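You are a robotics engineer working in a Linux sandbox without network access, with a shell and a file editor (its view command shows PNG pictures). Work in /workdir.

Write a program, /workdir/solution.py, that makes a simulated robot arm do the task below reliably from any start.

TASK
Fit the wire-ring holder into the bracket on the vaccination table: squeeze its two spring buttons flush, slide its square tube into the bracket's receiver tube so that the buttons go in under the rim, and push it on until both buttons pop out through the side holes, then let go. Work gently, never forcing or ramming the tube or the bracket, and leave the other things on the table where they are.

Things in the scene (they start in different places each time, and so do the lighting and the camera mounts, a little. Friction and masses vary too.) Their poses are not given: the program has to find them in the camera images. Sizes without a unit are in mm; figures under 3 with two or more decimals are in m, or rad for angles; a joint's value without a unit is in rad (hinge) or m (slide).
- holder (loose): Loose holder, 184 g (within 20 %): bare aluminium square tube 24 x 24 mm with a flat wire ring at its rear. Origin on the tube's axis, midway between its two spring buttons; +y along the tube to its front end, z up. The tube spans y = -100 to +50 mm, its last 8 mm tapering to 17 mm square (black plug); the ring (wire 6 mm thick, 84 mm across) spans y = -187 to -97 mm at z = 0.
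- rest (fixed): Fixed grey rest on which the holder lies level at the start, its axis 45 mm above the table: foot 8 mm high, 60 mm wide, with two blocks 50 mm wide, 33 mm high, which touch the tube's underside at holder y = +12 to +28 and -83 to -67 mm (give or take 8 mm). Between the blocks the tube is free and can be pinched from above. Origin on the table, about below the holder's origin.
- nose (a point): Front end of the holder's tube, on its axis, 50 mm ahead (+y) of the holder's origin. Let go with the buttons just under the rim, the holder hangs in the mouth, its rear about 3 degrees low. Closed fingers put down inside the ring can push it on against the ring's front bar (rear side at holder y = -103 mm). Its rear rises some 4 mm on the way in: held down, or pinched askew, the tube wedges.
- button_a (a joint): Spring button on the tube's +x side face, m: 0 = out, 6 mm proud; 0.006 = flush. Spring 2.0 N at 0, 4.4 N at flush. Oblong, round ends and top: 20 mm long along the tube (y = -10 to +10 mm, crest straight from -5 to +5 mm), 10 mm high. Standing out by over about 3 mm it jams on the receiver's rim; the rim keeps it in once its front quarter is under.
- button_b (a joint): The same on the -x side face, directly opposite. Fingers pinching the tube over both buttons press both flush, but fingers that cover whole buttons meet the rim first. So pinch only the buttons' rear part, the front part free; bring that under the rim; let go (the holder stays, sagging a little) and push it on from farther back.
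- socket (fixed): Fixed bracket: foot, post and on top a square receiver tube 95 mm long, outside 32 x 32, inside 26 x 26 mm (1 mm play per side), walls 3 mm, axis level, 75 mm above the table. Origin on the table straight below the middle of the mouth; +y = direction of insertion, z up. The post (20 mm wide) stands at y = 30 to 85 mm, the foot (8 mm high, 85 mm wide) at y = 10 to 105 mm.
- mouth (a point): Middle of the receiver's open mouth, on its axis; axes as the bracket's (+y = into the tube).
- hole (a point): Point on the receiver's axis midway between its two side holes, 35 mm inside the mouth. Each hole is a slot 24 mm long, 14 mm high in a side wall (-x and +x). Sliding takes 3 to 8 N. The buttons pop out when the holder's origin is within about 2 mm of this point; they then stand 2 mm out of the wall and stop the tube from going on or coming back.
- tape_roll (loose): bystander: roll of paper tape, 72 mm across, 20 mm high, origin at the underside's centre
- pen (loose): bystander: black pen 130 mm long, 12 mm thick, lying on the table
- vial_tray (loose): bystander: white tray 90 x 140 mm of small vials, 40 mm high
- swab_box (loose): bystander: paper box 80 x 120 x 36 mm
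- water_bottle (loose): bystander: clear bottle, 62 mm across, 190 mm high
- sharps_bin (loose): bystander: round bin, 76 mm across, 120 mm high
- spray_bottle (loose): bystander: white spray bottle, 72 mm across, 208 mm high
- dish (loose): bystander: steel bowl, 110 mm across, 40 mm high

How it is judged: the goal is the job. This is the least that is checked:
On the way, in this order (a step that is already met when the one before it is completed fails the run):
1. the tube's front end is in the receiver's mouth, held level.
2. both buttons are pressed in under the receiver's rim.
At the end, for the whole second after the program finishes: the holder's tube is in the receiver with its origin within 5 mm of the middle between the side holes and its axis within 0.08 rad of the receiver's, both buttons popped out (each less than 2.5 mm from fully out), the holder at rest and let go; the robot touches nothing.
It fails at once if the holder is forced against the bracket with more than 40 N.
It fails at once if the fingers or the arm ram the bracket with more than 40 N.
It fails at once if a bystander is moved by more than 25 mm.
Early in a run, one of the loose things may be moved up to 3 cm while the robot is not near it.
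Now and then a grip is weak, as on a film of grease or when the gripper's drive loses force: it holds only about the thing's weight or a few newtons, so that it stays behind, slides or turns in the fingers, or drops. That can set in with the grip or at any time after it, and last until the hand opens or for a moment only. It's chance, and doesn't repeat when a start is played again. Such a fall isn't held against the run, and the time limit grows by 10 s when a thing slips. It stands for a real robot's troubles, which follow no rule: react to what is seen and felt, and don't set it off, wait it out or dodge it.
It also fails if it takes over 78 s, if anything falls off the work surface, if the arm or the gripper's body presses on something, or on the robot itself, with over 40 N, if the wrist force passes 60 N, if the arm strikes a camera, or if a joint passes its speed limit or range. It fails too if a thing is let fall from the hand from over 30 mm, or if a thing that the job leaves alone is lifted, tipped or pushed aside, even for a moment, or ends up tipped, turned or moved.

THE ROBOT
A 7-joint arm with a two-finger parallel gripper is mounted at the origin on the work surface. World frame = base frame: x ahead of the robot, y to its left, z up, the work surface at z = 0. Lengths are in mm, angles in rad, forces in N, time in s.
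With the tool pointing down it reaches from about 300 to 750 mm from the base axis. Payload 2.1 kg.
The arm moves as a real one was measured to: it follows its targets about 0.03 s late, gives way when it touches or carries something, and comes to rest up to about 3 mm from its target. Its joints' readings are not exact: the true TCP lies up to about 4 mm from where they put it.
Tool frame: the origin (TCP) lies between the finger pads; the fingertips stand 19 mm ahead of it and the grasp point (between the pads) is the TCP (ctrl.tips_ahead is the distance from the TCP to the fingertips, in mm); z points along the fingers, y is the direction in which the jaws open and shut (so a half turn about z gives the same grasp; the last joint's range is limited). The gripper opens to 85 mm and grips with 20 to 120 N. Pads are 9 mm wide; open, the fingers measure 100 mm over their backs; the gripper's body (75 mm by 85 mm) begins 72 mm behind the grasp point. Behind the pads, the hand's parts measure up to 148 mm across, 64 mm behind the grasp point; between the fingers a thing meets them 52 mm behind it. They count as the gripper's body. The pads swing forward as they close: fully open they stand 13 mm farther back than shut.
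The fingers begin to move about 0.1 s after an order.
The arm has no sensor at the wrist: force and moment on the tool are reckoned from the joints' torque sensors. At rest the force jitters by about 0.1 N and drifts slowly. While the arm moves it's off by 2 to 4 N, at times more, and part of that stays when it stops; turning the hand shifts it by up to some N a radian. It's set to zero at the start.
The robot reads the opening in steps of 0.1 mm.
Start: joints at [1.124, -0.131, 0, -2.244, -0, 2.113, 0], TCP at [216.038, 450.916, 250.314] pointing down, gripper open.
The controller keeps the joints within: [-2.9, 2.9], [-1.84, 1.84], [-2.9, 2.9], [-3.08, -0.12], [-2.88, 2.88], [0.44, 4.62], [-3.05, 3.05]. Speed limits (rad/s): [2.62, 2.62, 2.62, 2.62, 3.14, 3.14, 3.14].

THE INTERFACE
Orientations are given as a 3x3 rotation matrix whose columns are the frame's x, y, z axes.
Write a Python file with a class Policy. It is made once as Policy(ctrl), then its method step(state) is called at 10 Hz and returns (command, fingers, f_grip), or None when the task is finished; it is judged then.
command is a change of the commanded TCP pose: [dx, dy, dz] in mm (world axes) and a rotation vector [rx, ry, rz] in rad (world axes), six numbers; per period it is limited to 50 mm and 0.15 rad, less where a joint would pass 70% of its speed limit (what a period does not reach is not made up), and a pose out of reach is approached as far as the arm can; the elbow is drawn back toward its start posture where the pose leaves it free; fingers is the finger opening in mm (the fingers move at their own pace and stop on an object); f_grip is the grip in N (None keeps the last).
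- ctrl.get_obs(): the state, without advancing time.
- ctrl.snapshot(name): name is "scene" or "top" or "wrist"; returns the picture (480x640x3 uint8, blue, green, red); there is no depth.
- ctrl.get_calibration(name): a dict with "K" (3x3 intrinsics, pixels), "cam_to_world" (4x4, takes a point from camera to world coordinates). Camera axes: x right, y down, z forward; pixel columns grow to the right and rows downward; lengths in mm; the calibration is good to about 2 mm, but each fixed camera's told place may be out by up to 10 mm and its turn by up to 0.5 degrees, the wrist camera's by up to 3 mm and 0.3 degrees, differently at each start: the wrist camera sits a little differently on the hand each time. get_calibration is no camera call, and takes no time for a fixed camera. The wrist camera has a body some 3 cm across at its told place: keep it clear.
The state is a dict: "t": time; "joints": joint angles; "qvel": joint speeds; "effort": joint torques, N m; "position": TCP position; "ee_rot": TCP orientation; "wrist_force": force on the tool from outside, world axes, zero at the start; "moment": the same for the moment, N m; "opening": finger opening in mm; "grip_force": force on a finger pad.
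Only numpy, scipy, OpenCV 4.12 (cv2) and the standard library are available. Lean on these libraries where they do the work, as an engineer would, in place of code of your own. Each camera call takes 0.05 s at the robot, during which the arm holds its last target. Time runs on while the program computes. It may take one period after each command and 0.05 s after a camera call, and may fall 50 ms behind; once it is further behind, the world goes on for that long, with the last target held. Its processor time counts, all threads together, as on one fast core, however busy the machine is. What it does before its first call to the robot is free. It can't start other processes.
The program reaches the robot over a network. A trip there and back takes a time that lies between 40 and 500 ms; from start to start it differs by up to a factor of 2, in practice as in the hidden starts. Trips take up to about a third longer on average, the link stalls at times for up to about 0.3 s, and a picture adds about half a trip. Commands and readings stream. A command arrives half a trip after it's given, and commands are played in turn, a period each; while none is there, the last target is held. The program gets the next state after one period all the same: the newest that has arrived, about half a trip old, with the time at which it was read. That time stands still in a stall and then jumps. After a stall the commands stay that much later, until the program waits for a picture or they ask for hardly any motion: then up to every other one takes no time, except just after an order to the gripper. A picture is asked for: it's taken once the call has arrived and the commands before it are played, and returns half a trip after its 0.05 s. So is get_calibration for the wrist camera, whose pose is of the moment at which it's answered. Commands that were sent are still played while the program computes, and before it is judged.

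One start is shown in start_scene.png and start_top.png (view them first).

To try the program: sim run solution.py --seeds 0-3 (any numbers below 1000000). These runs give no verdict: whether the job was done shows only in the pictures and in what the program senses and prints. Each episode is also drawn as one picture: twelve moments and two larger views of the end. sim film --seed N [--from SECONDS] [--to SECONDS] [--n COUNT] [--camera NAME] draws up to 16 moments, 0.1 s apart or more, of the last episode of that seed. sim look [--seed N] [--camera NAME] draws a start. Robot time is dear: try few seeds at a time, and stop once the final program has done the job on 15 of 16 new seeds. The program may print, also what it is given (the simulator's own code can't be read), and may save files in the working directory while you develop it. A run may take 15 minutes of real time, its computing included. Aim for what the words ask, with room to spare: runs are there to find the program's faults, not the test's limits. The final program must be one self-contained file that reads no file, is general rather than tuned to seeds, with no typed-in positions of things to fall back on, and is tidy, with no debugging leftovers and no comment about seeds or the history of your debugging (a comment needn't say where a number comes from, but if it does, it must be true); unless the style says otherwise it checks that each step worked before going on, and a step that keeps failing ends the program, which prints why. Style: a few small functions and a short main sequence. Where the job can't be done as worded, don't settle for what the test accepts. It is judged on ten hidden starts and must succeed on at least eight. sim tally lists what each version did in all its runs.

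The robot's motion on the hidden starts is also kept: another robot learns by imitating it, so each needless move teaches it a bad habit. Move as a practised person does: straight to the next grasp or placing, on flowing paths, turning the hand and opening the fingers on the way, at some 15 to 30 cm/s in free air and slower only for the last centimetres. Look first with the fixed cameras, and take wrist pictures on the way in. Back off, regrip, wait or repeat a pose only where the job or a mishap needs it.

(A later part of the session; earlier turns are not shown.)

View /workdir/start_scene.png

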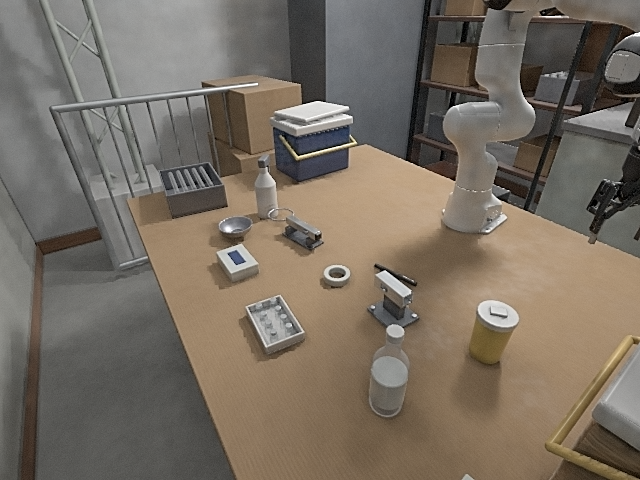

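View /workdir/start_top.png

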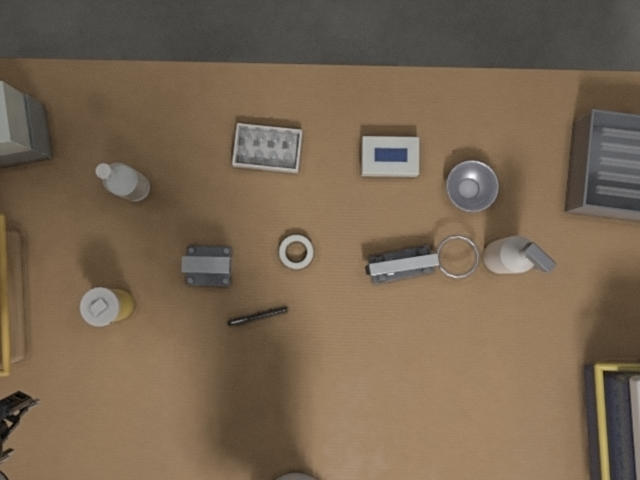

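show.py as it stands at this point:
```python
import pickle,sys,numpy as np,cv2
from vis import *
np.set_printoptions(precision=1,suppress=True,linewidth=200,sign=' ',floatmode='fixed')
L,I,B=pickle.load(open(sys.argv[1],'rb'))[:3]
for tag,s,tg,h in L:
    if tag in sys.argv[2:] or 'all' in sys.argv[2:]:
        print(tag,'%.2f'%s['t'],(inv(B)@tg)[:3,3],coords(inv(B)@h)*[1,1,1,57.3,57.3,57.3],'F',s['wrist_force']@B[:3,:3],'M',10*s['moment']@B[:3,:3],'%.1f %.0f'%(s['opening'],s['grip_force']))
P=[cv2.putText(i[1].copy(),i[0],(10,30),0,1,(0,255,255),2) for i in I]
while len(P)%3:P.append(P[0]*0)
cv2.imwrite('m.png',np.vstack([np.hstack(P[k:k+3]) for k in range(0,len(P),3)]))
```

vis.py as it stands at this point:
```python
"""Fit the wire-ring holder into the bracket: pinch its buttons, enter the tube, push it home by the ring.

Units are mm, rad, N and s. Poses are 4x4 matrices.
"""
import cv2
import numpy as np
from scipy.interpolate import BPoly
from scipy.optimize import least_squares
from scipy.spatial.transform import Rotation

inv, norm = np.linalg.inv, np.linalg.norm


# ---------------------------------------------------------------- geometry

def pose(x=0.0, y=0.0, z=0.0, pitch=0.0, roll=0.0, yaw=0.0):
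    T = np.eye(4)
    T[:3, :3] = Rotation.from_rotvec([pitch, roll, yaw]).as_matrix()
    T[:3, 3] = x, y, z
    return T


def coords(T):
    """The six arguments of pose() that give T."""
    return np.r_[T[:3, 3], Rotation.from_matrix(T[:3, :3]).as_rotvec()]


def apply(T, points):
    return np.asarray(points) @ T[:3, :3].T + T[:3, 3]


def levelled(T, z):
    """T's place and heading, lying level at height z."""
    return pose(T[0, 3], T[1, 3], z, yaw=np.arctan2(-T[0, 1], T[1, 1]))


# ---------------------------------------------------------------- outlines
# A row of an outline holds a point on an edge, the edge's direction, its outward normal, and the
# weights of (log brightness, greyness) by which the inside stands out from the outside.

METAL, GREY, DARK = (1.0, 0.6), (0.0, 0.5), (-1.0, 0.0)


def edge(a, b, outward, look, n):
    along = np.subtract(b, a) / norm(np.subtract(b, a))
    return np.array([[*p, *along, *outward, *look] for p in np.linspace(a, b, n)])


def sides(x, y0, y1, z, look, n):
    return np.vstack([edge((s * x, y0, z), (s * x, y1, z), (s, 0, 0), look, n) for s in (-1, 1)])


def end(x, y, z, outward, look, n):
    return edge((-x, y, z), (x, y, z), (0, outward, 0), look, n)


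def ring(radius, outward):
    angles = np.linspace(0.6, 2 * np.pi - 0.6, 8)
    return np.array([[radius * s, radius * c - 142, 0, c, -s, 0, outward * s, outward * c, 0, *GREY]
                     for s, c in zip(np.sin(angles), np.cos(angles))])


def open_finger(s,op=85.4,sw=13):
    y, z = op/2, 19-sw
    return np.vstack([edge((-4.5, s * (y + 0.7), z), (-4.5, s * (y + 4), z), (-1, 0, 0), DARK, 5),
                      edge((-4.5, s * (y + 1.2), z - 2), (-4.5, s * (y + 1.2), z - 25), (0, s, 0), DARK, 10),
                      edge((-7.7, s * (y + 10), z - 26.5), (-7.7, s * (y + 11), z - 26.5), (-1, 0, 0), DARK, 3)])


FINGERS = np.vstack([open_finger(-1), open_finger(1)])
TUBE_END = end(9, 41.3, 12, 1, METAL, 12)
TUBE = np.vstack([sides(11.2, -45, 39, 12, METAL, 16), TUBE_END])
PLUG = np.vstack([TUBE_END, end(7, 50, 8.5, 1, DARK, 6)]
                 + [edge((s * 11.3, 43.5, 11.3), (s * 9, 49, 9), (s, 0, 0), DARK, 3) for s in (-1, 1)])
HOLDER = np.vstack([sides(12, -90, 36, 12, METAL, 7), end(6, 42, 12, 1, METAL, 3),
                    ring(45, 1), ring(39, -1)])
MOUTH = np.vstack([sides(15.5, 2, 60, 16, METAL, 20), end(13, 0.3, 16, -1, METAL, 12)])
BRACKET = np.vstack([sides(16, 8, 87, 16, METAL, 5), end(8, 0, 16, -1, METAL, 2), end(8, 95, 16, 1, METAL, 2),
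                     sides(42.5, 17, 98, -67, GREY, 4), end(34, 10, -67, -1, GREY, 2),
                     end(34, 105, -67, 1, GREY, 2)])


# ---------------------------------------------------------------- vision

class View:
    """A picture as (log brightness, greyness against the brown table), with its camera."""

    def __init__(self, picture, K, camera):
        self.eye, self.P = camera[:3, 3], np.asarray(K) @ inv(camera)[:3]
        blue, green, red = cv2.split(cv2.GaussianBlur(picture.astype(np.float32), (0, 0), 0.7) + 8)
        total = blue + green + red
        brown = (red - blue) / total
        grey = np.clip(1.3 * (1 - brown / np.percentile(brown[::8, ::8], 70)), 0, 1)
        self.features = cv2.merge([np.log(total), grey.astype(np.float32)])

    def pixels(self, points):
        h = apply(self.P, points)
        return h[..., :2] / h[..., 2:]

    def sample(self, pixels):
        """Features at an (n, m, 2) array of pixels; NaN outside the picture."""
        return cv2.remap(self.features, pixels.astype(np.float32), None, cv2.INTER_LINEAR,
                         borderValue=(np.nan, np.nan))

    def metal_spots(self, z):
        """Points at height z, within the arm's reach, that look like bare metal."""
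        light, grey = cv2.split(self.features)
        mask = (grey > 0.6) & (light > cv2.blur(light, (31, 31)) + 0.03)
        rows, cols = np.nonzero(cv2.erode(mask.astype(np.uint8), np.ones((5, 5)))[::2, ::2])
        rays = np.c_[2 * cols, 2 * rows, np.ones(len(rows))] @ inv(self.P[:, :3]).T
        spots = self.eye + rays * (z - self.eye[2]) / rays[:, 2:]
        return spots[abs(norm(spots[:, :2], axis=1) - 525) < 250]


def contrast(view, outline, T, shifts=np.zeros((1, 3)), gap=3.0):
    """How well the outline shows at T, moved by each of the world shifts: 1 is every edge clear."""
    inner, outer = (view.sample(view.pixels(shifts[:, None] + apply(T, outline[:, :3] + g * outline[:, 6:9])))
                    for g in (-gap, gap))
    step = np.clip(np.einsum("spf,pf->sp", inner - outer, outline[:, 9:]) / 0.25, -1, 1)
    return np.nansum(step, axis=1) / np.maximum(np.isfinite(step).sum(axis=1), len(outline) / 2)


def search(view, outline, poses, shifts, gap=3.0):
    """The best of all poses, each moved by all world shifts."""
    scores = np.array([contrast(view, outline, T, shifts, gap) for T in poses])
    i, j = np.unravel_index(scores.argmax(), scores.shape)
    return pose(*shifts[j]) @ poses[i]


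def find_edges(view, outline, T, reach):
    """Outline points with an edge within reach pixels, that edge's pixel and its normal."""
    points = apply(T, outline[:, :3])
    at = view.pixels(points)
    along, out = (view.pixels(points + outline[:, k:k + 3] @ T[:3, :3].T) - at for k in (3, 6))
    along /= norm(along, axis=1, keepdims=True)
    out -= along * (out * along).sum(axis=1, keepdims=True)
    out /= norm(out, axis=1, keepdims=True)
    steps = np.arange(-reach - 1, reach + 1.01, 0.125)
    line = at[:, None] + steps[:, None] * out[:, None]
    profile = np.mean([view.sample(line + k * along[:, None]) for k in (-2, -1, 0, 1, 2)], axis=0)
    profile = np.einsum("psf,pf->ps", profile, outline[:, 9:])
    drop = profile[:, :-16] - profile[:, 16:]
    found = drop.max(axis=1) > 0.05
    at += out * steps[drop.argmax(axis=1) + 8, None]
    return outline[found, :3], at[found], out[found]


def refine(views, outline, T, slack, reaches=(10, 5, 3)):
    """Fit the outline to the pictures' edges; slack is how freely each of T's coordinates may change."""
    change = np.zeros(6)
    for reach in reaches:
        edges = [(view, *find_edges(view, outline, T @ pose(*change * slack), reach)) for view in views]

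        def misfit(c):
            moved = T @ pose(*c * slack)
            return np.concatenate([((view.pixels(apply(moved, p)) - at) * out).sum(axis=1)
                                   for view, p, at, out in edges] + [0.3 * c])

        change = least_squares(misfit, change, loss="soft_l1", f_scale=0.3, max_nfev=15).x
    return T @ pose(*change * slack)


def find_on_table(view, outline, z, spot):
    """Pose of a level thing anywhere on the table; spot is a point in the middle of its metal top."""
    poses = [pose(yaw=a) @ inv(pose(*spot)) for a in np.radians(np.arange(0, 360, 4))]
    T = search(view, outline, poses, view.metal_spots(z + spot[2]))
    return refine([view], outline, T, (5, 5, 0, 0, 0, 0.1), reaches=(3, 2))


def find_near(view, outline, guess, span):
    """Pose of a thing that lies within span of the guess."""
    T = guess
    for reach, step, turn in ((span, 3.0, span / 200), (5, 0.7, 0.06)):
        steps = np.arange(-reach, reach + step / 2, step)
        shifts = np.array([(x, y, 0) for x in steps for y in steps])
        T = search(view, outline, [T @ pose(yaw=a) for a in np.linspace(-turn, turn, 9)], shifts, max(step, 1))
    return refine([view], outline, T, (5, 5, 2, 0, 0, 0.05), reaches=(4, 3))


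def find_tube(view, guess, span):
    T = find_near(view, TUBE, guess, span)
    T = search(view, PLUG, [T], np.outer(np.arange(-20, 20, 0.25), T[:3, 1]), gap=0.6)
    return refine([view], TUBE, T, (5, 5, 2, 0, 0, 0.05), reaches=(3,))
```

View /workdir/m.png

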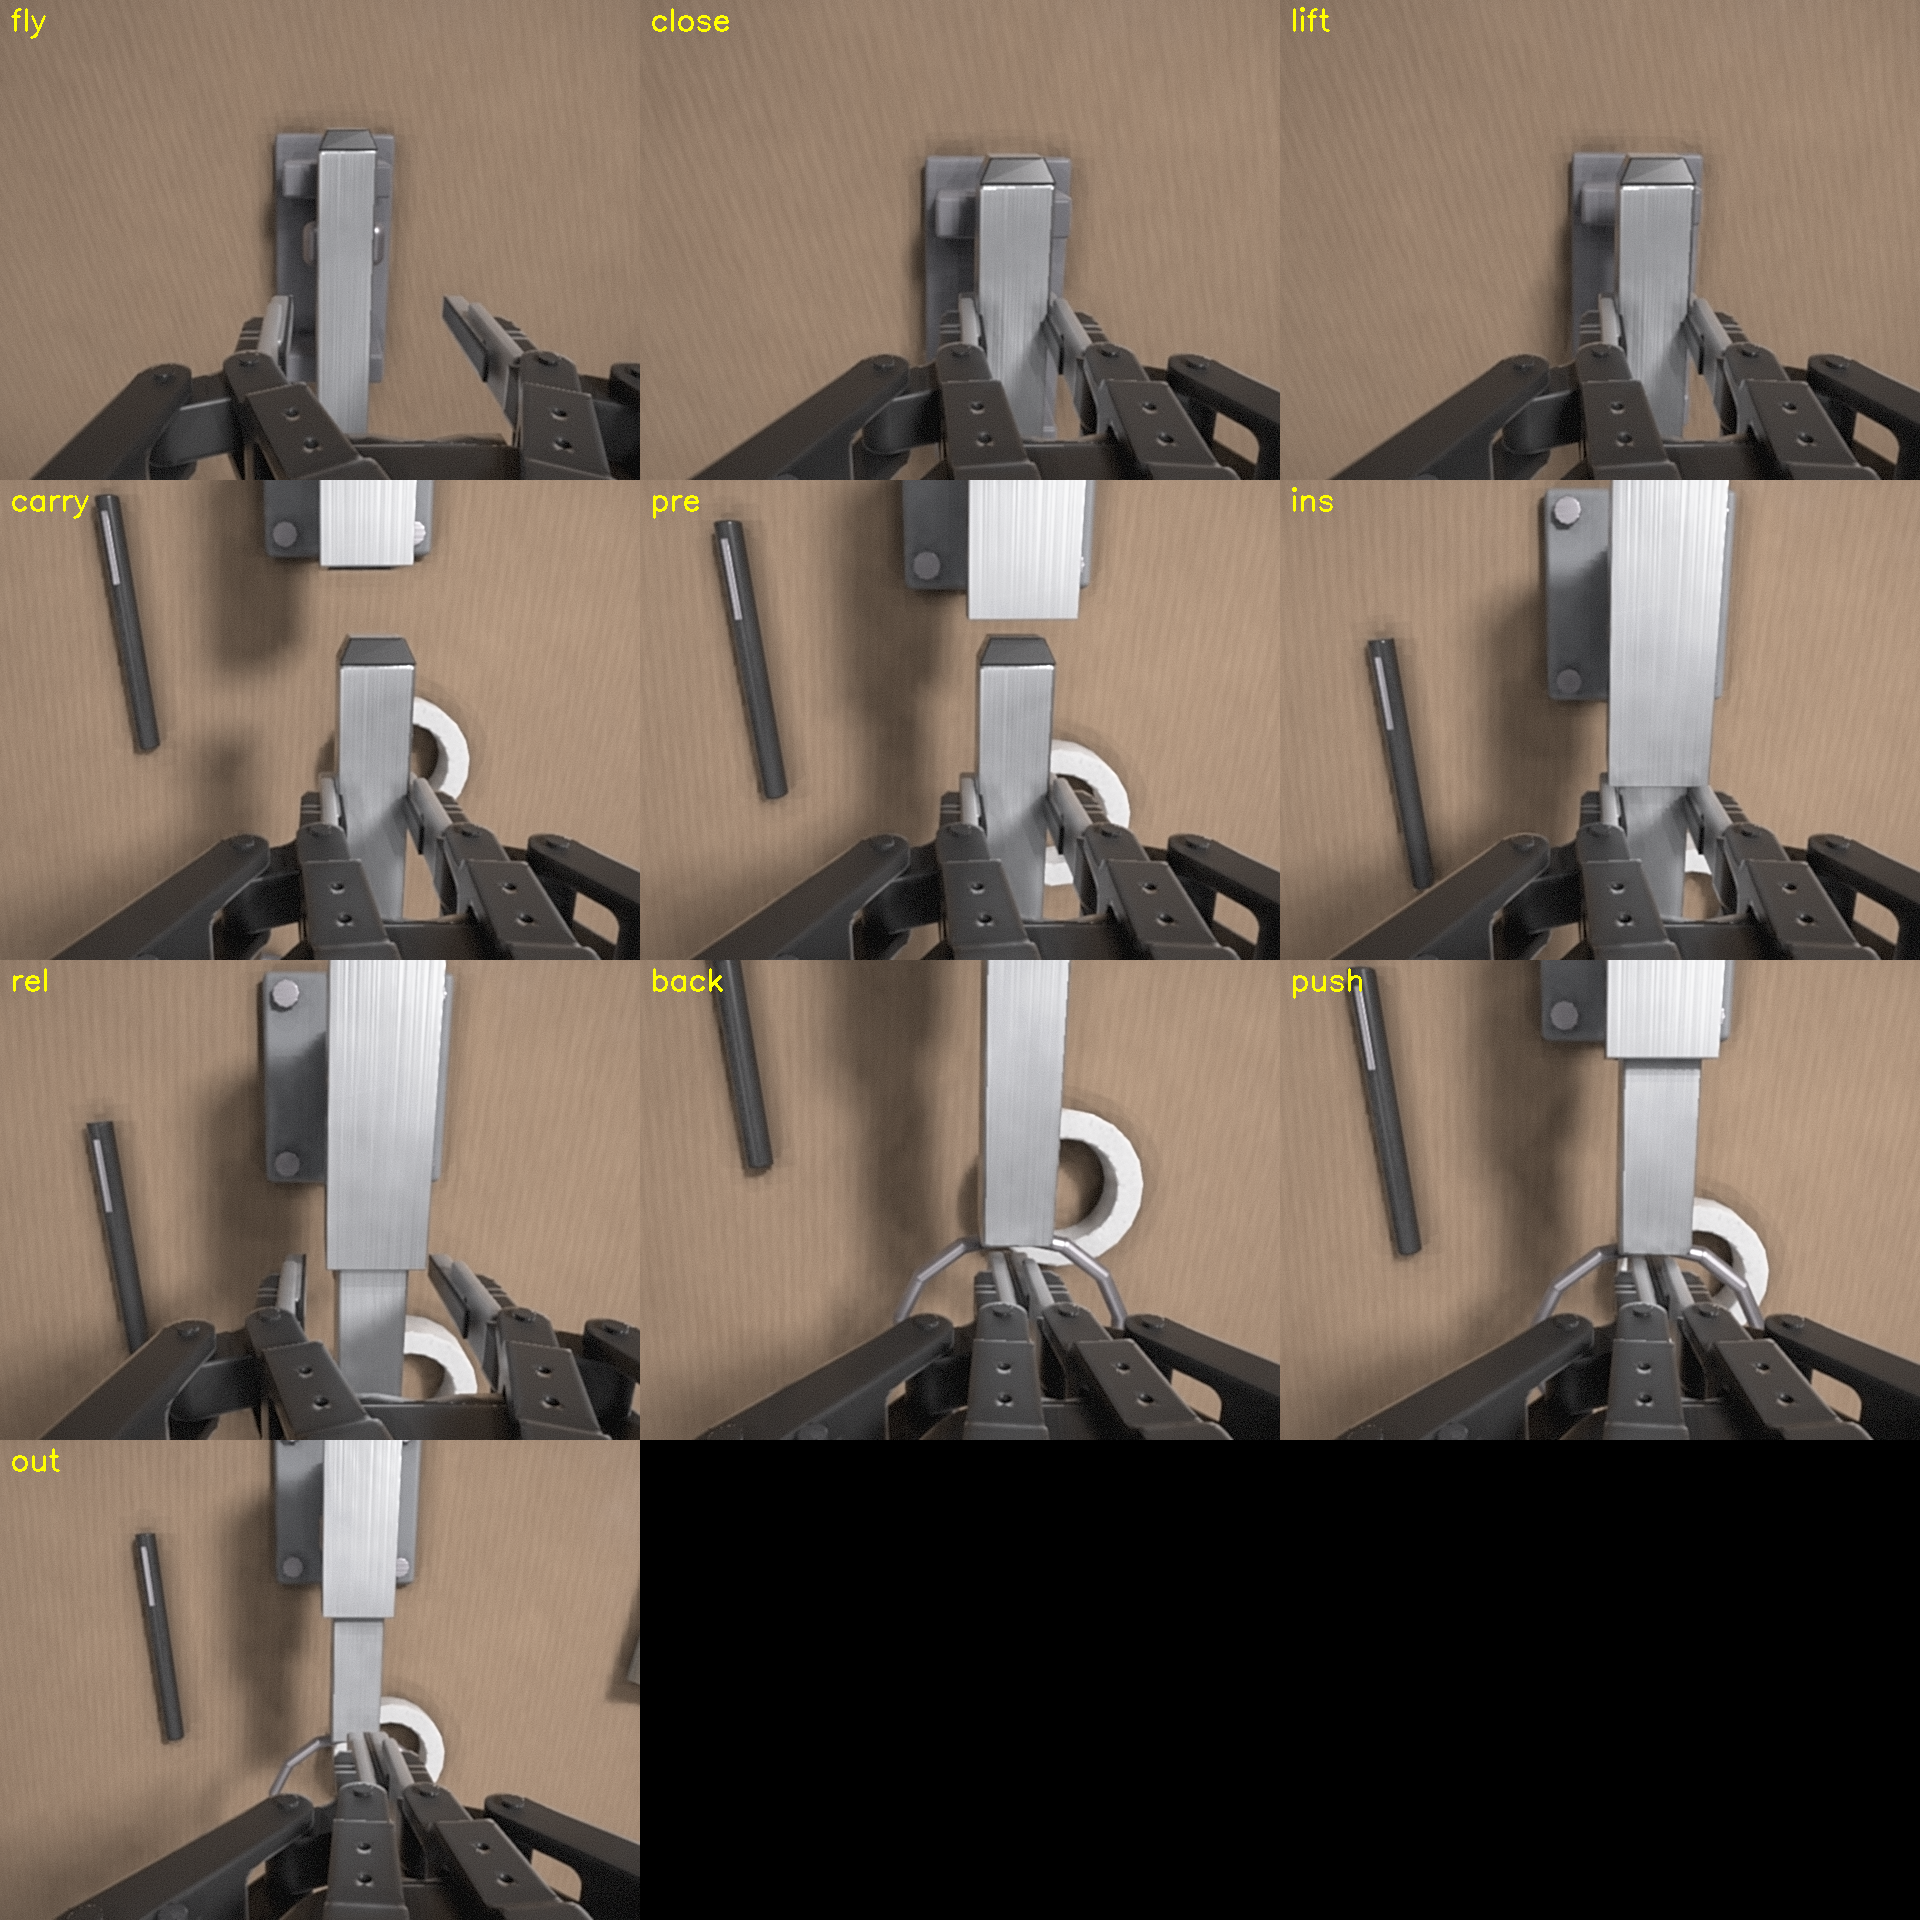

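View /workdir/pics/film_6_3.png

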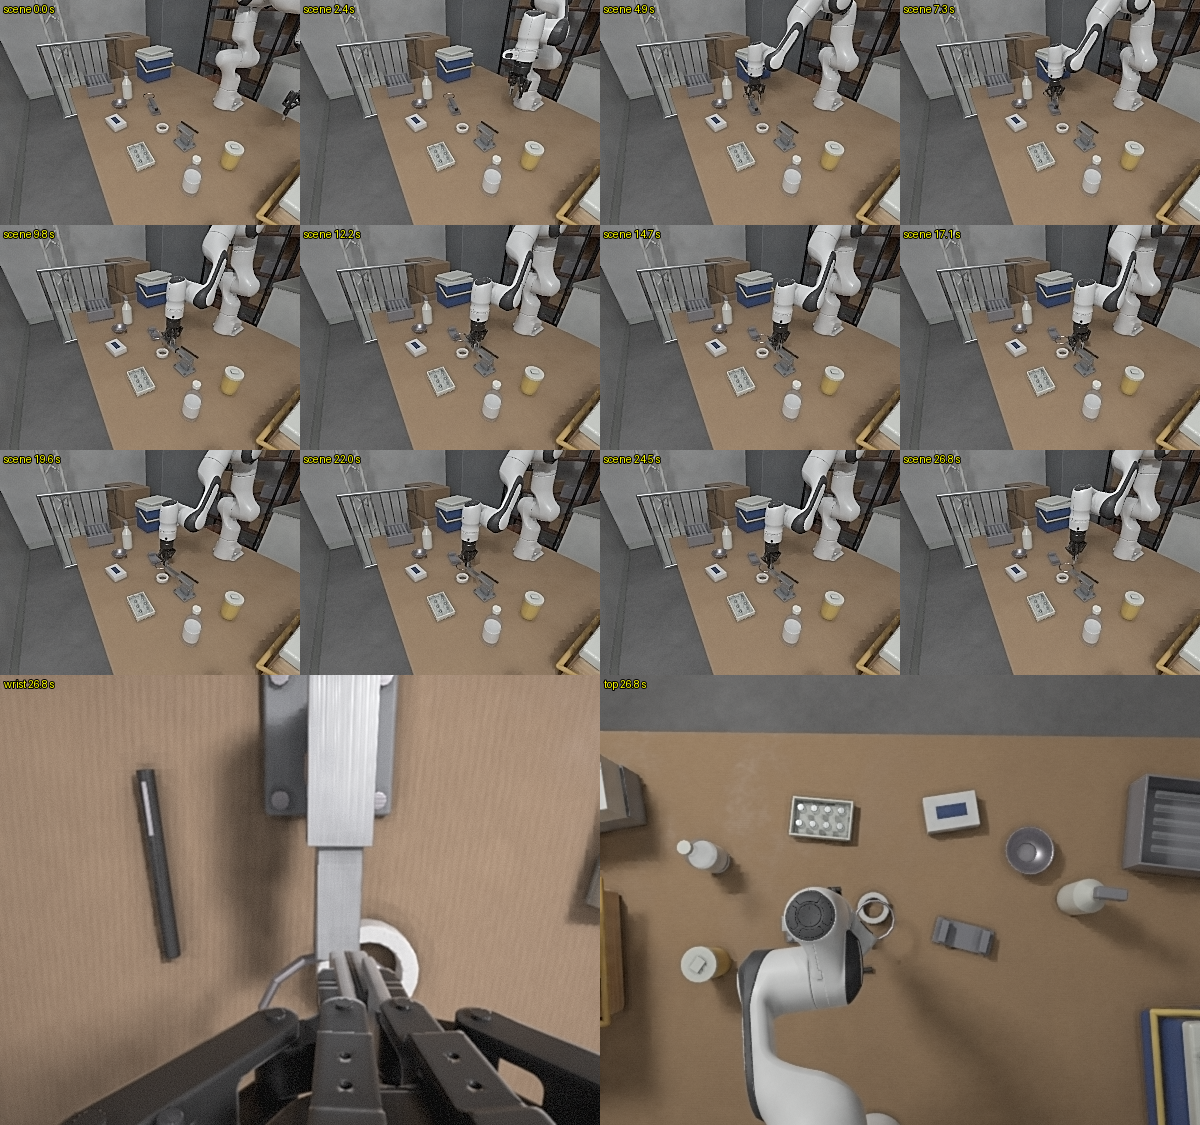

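```bash
cd /workdir; python3 show.py d/r_589.pkl ins push | awk 'NR%3==0' | cut -c1-125
cat > t2.py <<'E'
from vis import *
import vis,pickle
np.set_printoptions(precision=2,suppress=True,linewidth=200)
def c(T): return coords(T)*[1,1,1,57.3,57.3,57.3]
def at_h(v,T,z,top):
    p=apply(T,(0,0,top)); p=v.eye+(p-v.eye)*(z+top-v.eye[2])/(p[2]-v.eye[2]); return levelled(pose(*(p-T[:3,3]))@T,z)
FULL=vis.TUBE
for f in ('495','589'):
    L,I,B=pickle.load(open(f'd/r_{f}.pkl','rb'))
    for tag,im,K,cam,h in I:
        v=View(im,K,cam)
        if tag=='fly': vis.TUBE=FULL;X=find_tube(v,h@pose(0,7.5,-55),30);print('H',c(at_h(v,X,45,12)))
        if tag in('close','lift','carry','pre'):
            vis.TUBE=np.vstack([sides(11.4,5,39,12,METAL,14),TUBE_END])
            X=find_tube(v,h@pose(0,7,-8),3);Y=at_h(v,X,h[2,3]-8,12);print(tag,c(inv(h)@X),c(inv(h)@Y@pose(0,41))[:2],contrast(v,PLUG,X,gap=.6),c(Y))
        if tag in('carry','pre','ins','rel','push','out'):
            X=find_near(v,MOUTH,B,6);print('   B',tag,c(X),c(at_h(v,X,75,16)))
    if f=='495':
        tag,im,K,cam,h=I[8];v=View(im,K,cam);g=np.stack(np.meshgrid(np.arange(-60,60,.125),-np.arange(40,110,.125),[0.]),-1)[:,:,0]
        cv2.imwrite('m.png',cv2.remap(im,v.pixels(apply(B,g)).astype(np.float32),None,2))
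E
python3 t2.py
```

View /workdir/m.png

```text
ins 10.39 [  0.6 -58.5   8.5] [  0.7 -60.0   8.3  -0.0   0.0  -0.5] F [ 4.8  6.7 -1.1] M [11.3 -8.1 -4.5] 20.6 80
ins 10.68 [  0.6 -52.9   8.5] [  0.4 -57.3   8.7  -0.0  -0.0  -0.5] F [ 4.8  7.4 -1.3] M [12.3 -8.4 -4.7] 20.6 80
ins 10.99 [  0.6 -47.2   8.5] [  0.5 -51.4   8.5  -0.1  -0.0  -0.5] F [ 5.1  7.8 -1.7] M [12.6 -8.7 -4.8] 20.6 80
ins 11.29 [  0.6 -41.4   8.5] [  0.5 -45.9   8.6  -0.1  -0.1  -0.4] F [ 4.7  7.4 -1.2] M [12.2 -8.2 -4.7] 20.6 80
ins 11.59 [  0.6 -35.7   8.5] [  0.5 -40.1   8.6  -0.1  -0.1  -0.4] F [ 5.2  7.1 -1.8] M [11.5 -9.3 -4.7] 20.6 80
ins 11.89 [  0.6 -30.0   8.5] [  0.5 -34.5   8.6  -0.1  -0.1  -0.4] F [ 6.0  7.0 -1.1] M [ 11.7 -10.1  -5.2] 20.6 80
ins 12.18 [  0.6 -24.2   8.5] [  0.6 -29.0   8.6  -0.1  -0.1  -0.4] F [ 5.9  8.5 -2.3] M [ 13.4 -10.2  -5.6] 20.6 80
ins 12.49 [  0.6 -18.6   8.5] [  0.6 -23.1   8.6  -0.1  -0.1  -0.4] F [ 5.7  7.5 -1.8] M [12.1 -9.6 -5.2] 20.6 80
ins 12.78 [  0.6 -16.6   8.5] [  0.6 -18.0   8.5  -0.1  -0.1  -0.4] F [ 5.5  6.6 -0.8] M [11.1 -9.3 -4.8] 20.6 80
ins 13.07 [  0.6 -15.9   8.5] [  0.7 -17.2   8.5  -0.1  -0.1  -0.5] F [ 5.0  7.0 -1.4] M [11.7 -8.3 -4.7] 20.6 80
ins 13.39 [  0.6 -14.2   8.5] [  0.7 -16.1   8.6  -0.1  -0.1  -0.4] F [ 5.6  7.8 -0.6] M [13.3 -9.3 -5.1] 20.6 80
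ins 13.69 [  0.6 -12.5   8.5] [  0.7 -14.3   8.6  -0.1  -0.1  -0.3] F [ 5.2  8.3 -1.2] M [13.8 -8.7 -5.4] 20.6 80
ins 13.99 [  0.6 -10.7   8.5] [  0.7 -12.6   8.6  -0.1  -0.1  -0.2] F [ 6.1  7.8 -1.7] M [ 12.5 -10.1  -5.3] 20.6 80
ins 14.28 [ 0.6 -8.9  8.5] [  0.7 -10.9   8.6  -0.1  -0.1  -0.2] F [ 5.6  7.7 -1.9] M [12.6 -9.7 -5.1] 20.6 80
ins 14.59 [ 0.7 -7.2  8.5] [ 0.7 -9.1  8.5 -0.1 -0.1 -0.1] F [ 5.7  7.6 -1.1] M [12.8 -9.5 -5.3] 20.6 80
ins 14.89 [ 0.7 -5.4  8.5] [ 0.7 -8.6  8.6 -0.2 -0.0 -0.0] F [ 5.6  5.9 -0.8] M [ 7.9 -9.3 -5.4] 20.6 81
ins 15.19 [ 0.7 -3.7  8.5] [ 0.8 -8.4  8.6 -0.3  0.0 -0.0] F [ 5.9  3.2 -0.5] M [ 1.4 -9.6 -5.8] 20.6 83
ins 15.49 [ 0.7 -2.5  8.5] [ 0.8 -8.2  8.6 -0.4  0.1  0.0] F [ 5.5  1.3 -0.0] M [-4.2 -9.2 -6.1] 20.6 84
push 19.45 [   0.0 -114.9    2.0] [   0.3 -115.5    3.1   -0.3    0.1    0.2] F [ 5.2  7.2  0.9] M [11.9 -8.7 -4.7] 0.0 0
push 19.91 [  -0.0 -112.6    2.2] [   0.2 -115.0    3.1   -0.3    0.1    0.1] F [ 4.5  7.9  1.0] M [13.0 -7.6 -4.8] 0.0 0
push 20.20 [  -0.0 -109.1    2.6] [  -0.3 -113.2    3.2   -0.2    0.1    0.1] F [ 5.0  5.6 -0.0] M [ 6.8 -8.1 -4.8] 0.0 1
push 20.51 [   0.0 -105.6    3.0] [  -0.0 -112.0    3.3   -0.3    0.0    0.1] F [ 5.4  3.3  0.4] M [-1.0 -8.7 -5.3] 0.0 2
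push 20.81 [   0.0 -102.1    3.4] [   0.1 -109.2    3.8   -0.3    0.0    0.1] F [ 4.9  1.1  0.7] M [-5.1 -8.3 -4.4] 0.0 3
push 21.11 [  0.0 -98.5   3.8] [   0.2 -106.3    4.3   -0.3    0.0    0.1] F [ 3.1  1.3  1.2] M [-5.0 -5.2 -3.8] 0.0 3
push 21.41 [  0.0 -95.0   4.1] [   0.3 -102.9    4.7   -0.3    0.0    0.1] F [ 4.6  1.4  0.8] M [-5.7 -7.8 -4.6] 0.0 3
push 21.71 [  0.0 -91.5   4.5] [  0.3 -99.4   5.2  -0.3   0.0   0.1] F [ 5.0  2.3  2.5] M [-3.4 -7.9 -5.2] 0.0 3
push 22.01 [  0.0 -88.0   4.9] [  0.4 -95.7   5.6  -0.3   0.0   0.1] F [ 5.5  2.6  1.2] M [-3.6 -9.1 -5.3] 0.0 3
push 22.31 [  0.0 -84.4   5.2] [  0.4 -91.9   6.0  -0.3   0.0   0.1] F [ 5.1  3.1  1.0] M [-2.2 -8.6 -5.5] 0.0 3
push 22.61 [  0.0 -80.9   5.6] [  0.4 -88.0   6.4  -0.3   0.0   0.1] F [ 5.3  1.9  0.8] M [-3.4 -8.7 -4.9] 0.0 2
push 22.91 [ -0.0 -77.4   6.0] [  0.3 -84.1   6.7  -0.3   0.0   0.1] F [ 6.3  2.8  0.4] M [ -1.5 -10.8  -5.4] 0.0 2
push 23.21 [  0.0 -73.9   6.4] [  0.3 -78.7   7.2  -0.2  -0.0   0.1] F [ 5.4  6.6  1.7] M [11.3 -8.5 -4.8] 0.0 0
push 23.51 [  0.0 -70.3   6.8] [  0.4 -73.7   7.4  -0.1  -0.1   0.1] F [ 5.3  6.4  0.3] M [10.4 -8.8 -4.6] 0.0 0
push 23.81 [ -0.0 -68.1   7.0] [  0.2 -72.7   7.6  -0.2   0.0   0.1] F [ 5.0  2.2 -0.2] M [-1.7 -8.7 -4.5] 0.0 2
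H [ 475.91 -173.99   45.      0.      0.    -13.24]
close [  0.02   6.2  -12.28  -0.    -0.     0.36] [-0.8  48.94] [0.75] [ 475.72 -171.02   45.23    0.      0.    -12.69]
lift [ -0.11   6.22 -12.2    0.    -0.     0.09] [-0.66 48.92] [0.76] [ 473.79 -170.37   67.92    0.      0.    -12.96]
carry [ -0.07   6.33 -11.26  -0.    -0.     0.46] [-0.82 48.64] [0.97] [500.57  38.34 105.52   0.     0.     3.3 ]
   B carry [495.22 108.2   80.56   0.     0.     3.57] [495.78 108.53  75.     0.     0.     3.57]
pre [ -0.3    6.31 -11.41  -0.    -0.    -0.02] [-0.68 48.73] [0.96] [498.01  55.25  75.13   0.     0.     3.1 ]
   B pre [495.52 109.41  78.69   0.     0.     3.48] [496.03 109.25  75.     0.     0.     3.48]
   B ins [495.62 111.45  78.41   0.     0.     3.45] [496.19 110.05  75.     0.     0.     3.45]
   B rel [495.69 111.29  78.61   0.     0.     3.59] [496.29 109.79  75.     0.     0.     3.59]
   B push [495.4  109.46  78.86   0.     0.     3.73] [495.92 109.59  75.     0.     0.     3.73]
   B out [494.92 110.21  82.65   0.     0.     3.4 ] [495.69 109.25  75.     0.     0.     3.4 ]
H [ 530.55 -172.95   45.      0.      0.    -12.45]
close [-0.33  6.18 -8.95  0.    0.    1.02] [-1.19 47.56] [0.74] [ 529.82 -171.94   45.47    0.      0.    -11.43]
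lift [-0.1   6.13 -8.19  0.    0.    1.57] [-1.2  47.19] [0.77] [ 528.59 -171.86   68.31    0.      0.    -10.89]
carry [-0.38  6.26 -9.25 -0.   -0.    0.61] [-0.98 47.74] [0.95] [566.71  70.95 106.48   0.     0.   -16.8 ]
   B carry [589.8  133.5   77.46   0.     0.   -16.55] [590.12 133.48  75.     0.     0.   -16.55]
pre [-0.39  6.27 -9.19 -0.    0.    0.63] [-0.98 47.76] [0.94] [575.12  81.49  75.34   0.     0.   -16.44]
   B pre [590.55 133.61  76.04   0.     0.   -16.75] [590.66 133.52  75.     0.     0.   -16.75]
   B ins [591.32 136.05  77.16   0.     0.   -16.66] [591.35 135.12  75.     0.     0.   -16.66]
   B rel [591.37 135.94  77.47   0.     0.   -16.43] [591.39 134.87  75.     0.     0.   -16.43]
   B push [590.33 134.63  76.47   0.     0.   -16.54] [590.53 134.62  75.     0.     0.   -16.54]
   B out [590.34 134.49  79.46   0.     0.   -16.5 ] [590.56 133.82  75.     0.     0.   -16.5 ]
```

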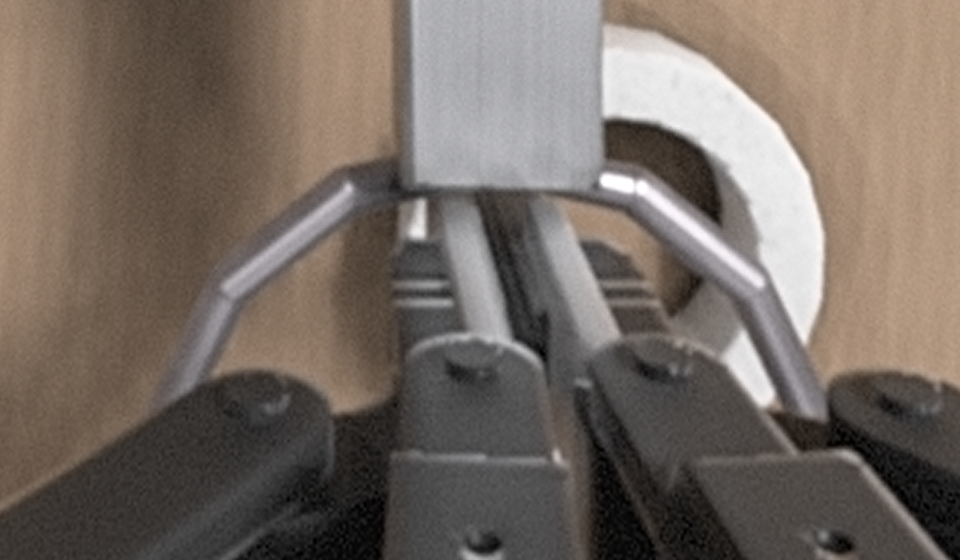

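```bash
cd /workdir; cat > solution.py <<'E'
"""Fit the wire-ring holder into the bracket: pinch its buttons, enter the tube, push it home by the ring.

Units are mm, rad, N and s; poses are 4x4 matrices. The "hand" frame lies at the TCP and has the axes of
the holder it pinches: y along the tube, z up. The wrist camera then rides ahead of the fingers.
"""
import cv2
import numpy as np
from numpy.linalg import inv, norm
from scipy.interpolate import BPoly
from scipy.optimize import least_squares
from scipy.spatial.transform import Rotation

PERIOD = 0.1
TRIES = 4
TOOL = np.array([[0, -1, 0, 0], [-1, 0, 0, 0], [0, 0, -1, 0], [0, 0, 0, 1.0]])  # tool <-> hand frame
REST_Z, MOUTH_Z = 45.0, 75.0  # height of the tube's axis on the rest and in the receiver
PINCH_Y = -9.5                # hand on the holder, so that the pads cover only the buttons' rear part
RING_Y = -110.0               # hand on the holder when the shut fingers lean on the ring's front bar
RIM_Y = -8.5                  # hand at the mouth when the fingers touch the rim
UNDER_Y, HOME_Y = -5.0, 37.0  # holder's depth with the buttons just under the rim, and at the holes' far end
SAG = 0.05                    # pitch of the holder hanging in the mouth
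FIRM, LIGHT = 60.0, 20.0      # grip forces
TOUCH, BLOCKED = 3.0, 15.0    # resistance that counts as reaching a stop, and as a jam


class Mishap(Exception):
    """A step did not work."""


# ---------------------------------------------------------------- geometry

def pose(x=0.0, y=0.0, z=0.0, pitch=0.0, roll=0.0, yaw=0.0):
    T = np.eye(4)
    T[:3, :3] = Rotation.from_rotvec([pitch, roll, yaw]).as_matrix()
    T[:3, 3] = x, y, z
    return T


def coords(T):
    """The six arguments of pose() that give T."""
    return np.r_[T[:3, 3], Rotation.from_matrix(T[:3, :3]).as_rotvec()]


def apply(T, points):
    return np.asarray(points) @ T[:3, :3].T + T[:3, 3]


def levelled(T, z):
    """T's place and heading, lying level at height z."""
    return pose(T[0, 3], T[1, 3], z, yaw=np.arctan2(-T[0, 1], T[1, 1]))


# ---------------------------------------------------------------- outlines
# A row of an outline holds a point on an edge, the edge's direction, its outward normal, and the weights
# of (log brightness, greyness) by which the inside stands out. The tubes' edges are bevelled, so their
# bright top faces are a little smaller than the tubes.

METAL, GREY, DARK = (1.0, 0.6), (0.0, 0.5), (-1.0, 0.0)


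def edge(a, b, outward, look, n):
    along = np.subtract(b, a) / norm(np.subtract(b, a))
    return np.array([[*p, *along, *outward, *look] for p in np.linspace(a, b, n)])


def mirrored(*edges):
    """The edges and their mirror images in x."""
    rows = np.vstack(edges)
    return np.vstack([rows, rows * [-1, 1, 1, -1, 1, 1, -1, 1, 1, 1, 1]])


def side(x, y0, y1, z, look, n):
    return edge((x, y0, z), (x, y1, z), (1, 0, 0), look, n)


def end(x, y, z, outward, look, n):
    return edge((x, y, z), (1, y, z), (0, outward, 0), look, n)


def half_ring(radius, outward):
    angles = np.linspace(0.7, 2.9, 5)
    return np.array([[radius * s, radius * c - 142, 0, c, -s, 0, outward * s, outward * c, 0, *GREY]
                     for s, c in zip(np.sin(angles), np.cos(angles))])


OPEN_FINGERS = mirrored(edge((43.4, 4.5, -6), (46.7, 4.5, -6), (0, 1, 0), DARK, 5),      # tip
                        edge((43.9, 4.5, -4), (43.9, 4.5, 19), (1, 0, 0), DARK, 10),     # rubber pad
                        edge((52.7, 7.7, 20.5), (53.7, 7.7, 20.5), (0, 1, 0), DARK, 3))  # knuckle
TUBE_END = end(9, 41.3, 12, 1, METAL, 6)
TUBE = mirrored(side(11.3, -45, 39, 12, METAL, 16), TUBE_END)
HELD_TUBE = mirrored(side(11.3, 3, 39, 12, METAL, 14), TUBE_END)
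PLUG = mirrored(TUBE_END, end(7, 50, 8.5, 1, DARK, 3), edge((11.3, 43.5, 11.3), (9, 49, 9), (1, 0, 0), DARK, 3))
HOLDER = mirrored(side(11.3, -90, 36, 12, METAL, 8), end(7, 41.3, 12, 1, METAL, 2),
                  half_ring(44.3, 1), half_ring(38.3, -1))
MOUTH = mirrored(side(15.6, 2, 50, 16, METAL, 20), end(13, 0.3, 16, -1, METAL, 6))
BRACKET = mirrored(side(15.6, 8, 87, 16, METAL, 5), end(8, 0, 16, -1, METAL, 1), end(8, 95, 16, 1, METAL, 1),
                   side(42.5, 17, 98, -67, GREY, 4), end(34, 10, -67, -1, GREY, 1), end(34, 105, -67, 1, GREY, 1))


# ---------------------------------------------------------------- vision

class View:
    """A picture as (log brightness, greyness against the brown table), with its camera."""

    def __init__(self, picture, K, camera):
        self.eye, self.P = camera[:3, 3], K @ inv(camera)[:3]
        blue, green, red = cv2.split(cv2.GaussianBlur(picture.astype(np.float32), (0, 0), 0.7) + 8)
        total = blue + green + red
        brown = (red - blue) / total
        grey = np.clip(1.3 * (1 - brown / np.percentile(brown[::8, ::8], 70)), 0, 1)
        self.features = cv2.merge([np.log(total), grey.astype(np.float32)])

    def pixels(self, points):
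        h = apply(self.P, points)
        return h[..., :2] / h[..., 2:]

    def sample(self, pixels):
        """Features at an (n, m, 2) array of pixels; NaN outside the picture."""
        return cv2.remap(self.features, pixels.astype(np.float32), None, cv2.INTER_LINEAR,
                         borderValue=(np.nan, np.nan))

    def metal_spots(self, z):
        """Points at height z, within the arm's reach, that look like bare metal."""
        light, grey = cv2.split(self.features)
        metal = light + METAL[1] * grey
        mask = (grey > 0.6) & (metal > cv2.blur(metal, (31, 31)) + 0.1)
        rows, cols = np.nonzero(cv2.erode(mask.astype(np.uint8), np.ones((7, 7)))[::2, ::2])
        rays = np.c_[2 * cols, 2 * rows, np.ones(len(rows))] @ inv(self.P[:, :3]).T
        spots = self.eye + rays * (z - self.eye[2]) / rays[:, 2:]
        return spots[abs(norm(spots[:, :2], axis=1) - 525) < 225]

    def at_height(self, T, point, z):
        """T moved to its known height z, with the given point of it staying on its line of sight."""
        ray = apply(T, point) - self.eye
        return pose(*ray * (z - T[2, 3]) / ray[2]) @ T


def contrast(view, outline, T, shifts=((0, 0, 0),), gap=3.0):
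    """How well the outline shows at T, moved by each of the world shifts: 1 is every edge clear."""
    inner, outer = (view.sample(view.pixels(np.asarray(shifts)[:, None] + apply(T, points)))
                    for points in (outline[:, :3] + g * outline[:, 6:9] for g in (-gap, gap)))
    step = np.clip(np.einsum("spf,pf->sp", inner - outer, outline[:, 9:]) / 0.25, -1, 1)
    return np.nansum(step, axis=1) / np.maximum(np.isfinite(step).sum(axis=1), len(outline) / 2)


def search(view, outline, poses, shifts, gap=3.0):
    """The best match among all poses, each moved by all world shifts."""
    scores = np.array([contrast(view, outline, T, shifts, gap) for T in poses])
    i, j = np.unravel_index(scores.argmax(), scores.shape)
    return pose(*shifts[j]) @ poses[i]


def find_edges(view, outline, T, reach):
    """Outline points that have an edge within reach pixels, with that edge's pixel and normal."""
    points = apply(T, outline[:, :3])
    at = view.pixels(points)
    along, out = (view.pixels(points + outline[:, k:k + 3] @ T[:3, :3].T) - at for k in (3, 6))
    along /= norm(along, axis=1, keepdims=True)
    out -= along * (out * along).sum(axis=1, keepdims=True)
    out /= norm(out, axis=1, keepdims=True)
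    steps = np.arange(-reach - 1, reach + 1.01, 1 / 8)
    line = at[:, None] + steps[:, None] * out[:, None]
    profile = np.mean([view.sample(line + k * along[:, None]) for k in range(-2, 3)], axis=0)
    profile = np.einsum("psf,pf->ps", profile, outline[:, 9:])
    drop = profile[:, :-16] - profile[:, 16:]
    found = drop.max(axis=1) > 0.05
    at += out * steps[drop.argmax(axis=1) + 8, None]
    return outline[found, :3], at[found], out[found]


def refine(views, outline, T, reaches, slack=(5, 5, 2, 0, 0, 0.05)):
    """Fit the outline to the pictures' edges; slack is how freely each of T's coordinates may change."""
    change = np.zeros(6)
    for reach in reaches:
        edges = [(view, *find_edges(view, outline, T @ pose(*change * slack), reach)) for view in views]

        def misfit(c):
            moved = T @ pose(*c * slack)
            return np.concatenate([((view.pixels(apply(moved, points)) - at) * out).sum(axis=1)
                                   for view, points, at, out in edges] + [0.3 * c])

        change = least_squares(misfit, change, loss="soft_l1", f_scale=0.3, max_nfev=15).x
    return T @ pose(*change * slack)


def square(span, step):
    """Level shifts on a grid, up to span each way."""
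    steps = np.arange(-span, span + step / 2, step)
    return np.array([(x, y, 0) for x in steps for y in steps])


def find_on_table(view, name, outline, spot, z):
    """Pose of a level thing anywhere on the table; spot is a point in the middle of its metal top."""
    spots = view.metal_spots(z + spot[2])
    if len(spots):
        poses = [pose(yaw=a) @ inv(pose(*spot)) for a in np.radians(np.arange(0, 360, 4))]
        T = refine([view], outline, search(view, outline, poses, spots), (3, 2), (5, 5, 0, 0, 0, 0.1))
        if contrast(view, outline, T)[0] > 0.5:
            return T
    raise Mishap(f"the {name} is not to be seen on the table")


def find_near(view, outline, T, span):
    """Pose of a thing that lies within span of T."""
    for shifts, turn, gap in ((square(span, 3), span / 200, 3), (square(5, 0.7), 0.06, 1)):
        T = search(view, outline, [T @ pose(yaw=a) for a in np.linspace(-turn, turn, 9)], shifts, gap)
    return refine([view], outline, T, (4, 3))


def find_tube(view, outline, guess, span):
    """Pose of the holder near the guess, placed lengthwise by its plug; None if it is not there."""
    T = find_near(view, outline, guess, span)
    T = search(view, PLUG, [T], np.outer(np.arange(-20, 20, 0.25), T[:3, 1]), gap=0.6)
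    T = refine([view], outline, T, (3,))
    return T if min(contrast(view, outline, T, gap=1)[0], contrast(view, PLUG, T, gap=0.6)[0]) > 0.35 else None


def find_tilted(views, guess):
    """Full pose of the holder, however it lies, from wrist pictures that show all of it."""
    poses = [levelled(guess, z) @ pose(y=-60) @ pose(yaw=a) @ pose(y=60)
             for z in range(10, 60, 6) for a in (-0.04, 0, 0.04)]
    shifts = square(30, 2.5)
    scores = sum(np.array([contrast(view, HOLDER, T, shifts) for T in poses]) for view in views)
    i, j = np.unravel_index(scores.argmax(), scores.shape)
    T = refine(views, HOLDER, pose(*shifts[j]) @ poses[i], (10, 6, 4, 3), (5, 5, 5, 0.1, 0.1, 0.1))
    if np.mean([contrast(view, HOLDER, T) for view in views]) < 0.5:
        raise Mishap("the holder does not lie where it can be picked up")
    return T


# ---------------------------------------------------------------- the arm

class Arm:
    """Senses and moves. Methods that take time are generators that yield one command a period."""

    def __init__(self, ctrl):
        self.ctrl, self.state = ctrl, ctrl.get_obs()
        self.target, self.opening, self.grip = self.hand(), 85.0, FIRM
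        wrist = ctrl.get_calibration("wrist")
        self.K, told = wrist["K"], inv(self.hand()) @ wrist["cam_to_world"]
        fingers = refine([View(ctrl.snapshot("wrist"), self.K, told)], OPEN_FINGERS, pose(),
                         (12, 6, 3), (3, 3, 1, 0, 0, 0.001))
        self.mount = inv(fingers) @ told  # the camera's place on the hand, corrected by the fingers it sees

    def hand(self):
        T = pose(*self.state["position"])
        T[:3, :3] = self.state["ee_rot"]
        return T @ TOOL

    def is_empty(self):
        return self.state["opening"] < 15

    def grip_failing(self):
        return self.is_empty() or self.state["opening"] > 27

    def look_from_top(self):
        top = self.ctrl.get_calibration("top")
        return View(self.ctrl.snapshot("top"), top["K"], top["cam_to_world"])

    def look(self):
        """A wrist picture, taken once the commands so far are played."""
        yield self.command(self.target)
        picture = self.ctrl.snapshot("wrist")
        self.state = self.ctrl.get_obs()
        return View(picture, self.K, self.hand() @ self.mount)

    def settle(self):
        """Count the next moves from where the hand has come to rest, which cancels its standing error."""
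        self.target = self.hand()

    def command(self, T):
        change = np.r_[T[:3, 3] - self.target[:3, 3], coords(T @ inv(self.target))[3:]]
        self.target = T
        return change, self.opening, self.grip

    def fingers(self, opening):
        self.opening, self.grip = opening, FIRM
        for _ in range(4):
            yield self.command(self.target)

    def glide(self, *poses, speed=280.0, opening=None, until=lambda: False):
        """One smooth curve, drawn towards the poses and ending at the last; opening is ordered half way."""
        curve = BPoly(np.array([[coords(T)] for T in (self.target, *poses)]), [0, 1])
        u = np.linspace(0, 1, 100)
        d = np.diff(curve(u), axis=0)
        t = np.r_[0, np.cumsum(np.maximum(norm(d[:, :3], axis=1) / speed, norm(d[:, 3:], axis=1) / 1.35))]
        steps = np.convolve(np.ones(int(t[-1] / PERIOD) + 1), [1, 3, 4, 3, 1])
        for share in np.cumsum(steps) / steps.sum():
            if until():
                return
            if opening is not None and share > 0.45:
                self.opening = opening
            yield self.command(pose(*curve(np.interp(share * t[-1], t, u))))

    def slide(self, start, stop):
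        """Push along +y from start until the stop is felt (True) or the way is blocked (False), then ease off."""
        a, b = coords(start), coords(stop)
        length = -(inv(stop) @ start)[1, 3]
        zero, done, reached = self.state["wrist_force"], 0.0, False
        for _ in range(60):
            left = -(inv(stop) @ self.hand())[1, 3]
            force = (self.state["wrist_force"] - zero) @ stop[:3, :3]
            lead = done - (length - left)
            reached = abs(left) < 3.5 and -force[1] > TOUCH and done > length + 2
            if reached or norm(force) > BLOCKED or left < -6:
                break
            if lead < 20:  # the arm is a spring, so this bounds the force when readings are late
                done += PERIOD * np.clip(min(15 + 8 * done, 10 + 1.5 * (length - done)), 10, 40)
            yield self.command(pose(*a + (b - a) * done / length))
        yield self.command(self.target @ pose(y=-max(lead, 0)))
        return reached


# ---------------------------------------------------------------- the steps

def sight_holder(arm, guess):
    """Fly to just above the holder and return its pose on the rest, or None if it does not lie so."""
    above = guess @ pose(0, PINCH_Y, 55)
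    yield from arm.glide(levelled(above, max(above[2, 3], arm.target[2, 3])), above, opening=55)
    view = yield from arm.look()
    arm.settle()
    holder = find_tube(view, TUBE, guess, 48)
    if holder is None or abs(holder[2, 3] - REST_Z) > 14:
        return None
    return view.at_height(holder, (0, 41, 12), REST_Z)


def survey(arm):
    """Find a holder that lies anywhere: clear the top camera's view, then look from its left and right."""
    up = levelled(arm.target, 220)
    inward = up[:2, 3] * (330 / norm(up[:2, 3]) - 1)
    yield from arm.glide(up, pose(*inward) @ up, opening=85)
    guess = find_on_table(arm.look_from_top(), "holder", HOLDER, (0, -30, 12), 20)
    if abs(coords(guess)[5]) > 1.2:
        raise Mishap("the holder lies turned too far for the wrist")
    views = []
    for x in (-25, 60):
        yield from arm.glide(guess @ pose(x, -115, 170))
        views.append((yield from arm.look()))
    holder = find_tilted(views, guess)
    yield from arm.glide(holder @ pose(0, PINCH_Y, 130), holder @ pose(0, PINCH_Y, 55), opening=55)
    view = yield from arm.look()
    arm.settle()
    return refine([view], TUBE, holder, (6, 3), (5, 5, 0, 0, 0, 0.01))


def in_hand(arm, view, guess):
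    """The holder's pose in the hand, as it appears in the view."""
    held = None if arm.grip_failing() else find_tube(view, HELD_TUBE, arm.hand() @ guess, 3)
    if held is None:
        raise Mishap("the holder does not sit between the fingers")
    return inv(arm.hand()) @ held


def check_held(arm, view, first):
    """Fail if the holder's nose has moved in the hand since the first sight of it."""
    moved = apply(in_hand(arm, view, first), (0, 41, 12)) - apply(first, (0, 41, 12))
    if abs(moved[1]) > 1.3 or abs(moved[2]) > 6:
        raise Mishap("the holder has slipped in the fingers")


def pick(arm, holder):
    """Pinch the buttons and lift a little. Returns the grasp (holder in the hand) and how it first appeared."""
    height = np.clip(22.5 - holder[2, 3], 7, 11)  # keeps the fingertips off the table
    yield from arm.glide(*(holder @ pose(0, PINCH_Y, z) for z in (50, 40, height)), speed=150)
    yield from arm.fingers(0)
    view = yield from arm.look()
    grasp = inv(arm.hand()) @ holder
    first = in_hand(arm, view, pose(0, *coords(grasp)[1:4]))
    seen = view.at_height(arm.hand() @ first, (0, 41, 12), holder[2, 3])
    x, y, _ = apply(inv(arm.hand()) @ seen, (0, 41, 0)) - (0, 41, 0)
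    if abs(y + PINCH_Y) > 3.5:
        raise Mishap("the pads have missed the buttons' rear part")
    yield from arm.glide(pose(z=18) @ arm.target)
    check_held(arm, (yield from arm.look()), first)
    return pose(x, y, *coords(grasp)[2:4]), first


def carry(arm, bracket, grasp, first):
    """Bring the nose in front of the mouth. Returns the mouth's pose as the wrist camera sees it."""
    near = bracket @ pose(0, -76, 40)
    yield from arm.glide(levelled(arm.target, near[2, 3] + 10), near, speed=250, until=arm.grip_failing)
    view = yield from arm.look()
    arm.settle()
    check_held(arm, view, first)
    mouth = find_mouth(view, bracket, 27)
    yield from arm.glide(*(mouth @ pose(y=y) @ inv(grasp) for y in (-66, -56)), speed=150)
    view = yield from arm.look()
    arm.settle()
    check_held(arm, view, first)
    return find_mouth(view, mouth, 3)


def find_mouth(view, guess, span):
    mouth = find_near(view, MOUTH, guess, span)
    if contrast(view, MOUTH, mouth)[0] < 0.4:
        raise Mishap("the receiver's mouth is not to be seen")
    return view.at_height(mouth, (0, 0, 16), MOUTH_Z)


def enter(arm, mouth, grasp):
    """Slide the tube in until the fingers touch the rim."""
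    start = mouth @ pose(y=-56) @ inv(grasp)
    stop = start @ pose(y=RIM_Y - (inv(mouth) @ start)[1, 3])
    stop[2, 3] = start[2, 3]
    yield from arm.slide(start, stop)
    if (inv(mouth) @ arm.hand() @ grasp)[1, 3] < -15:
        yield from arm.glide(start @ pose(y=-10), speed=60)
        raise Mishap("the tube does not go into the mouth")
    yield from arm.fingers(42)


def put_down(arm, place):
    """Lower whatever is still in the fingers until it is borne, above place, and let go."""
    if not arm.is_empty():
        arm.grip = LIGHT
        zero = arm.state["wrist_force"][2]
        yield from arm.glide(levelled(place, arm.target[2, 3]), place, speed=40,
                             until=lambda: arm.state["wrist_force"][2] - zero > 7)
        arm_z = arm.hand()[2, 3]
    yield from arm.fingers(50)
E
```

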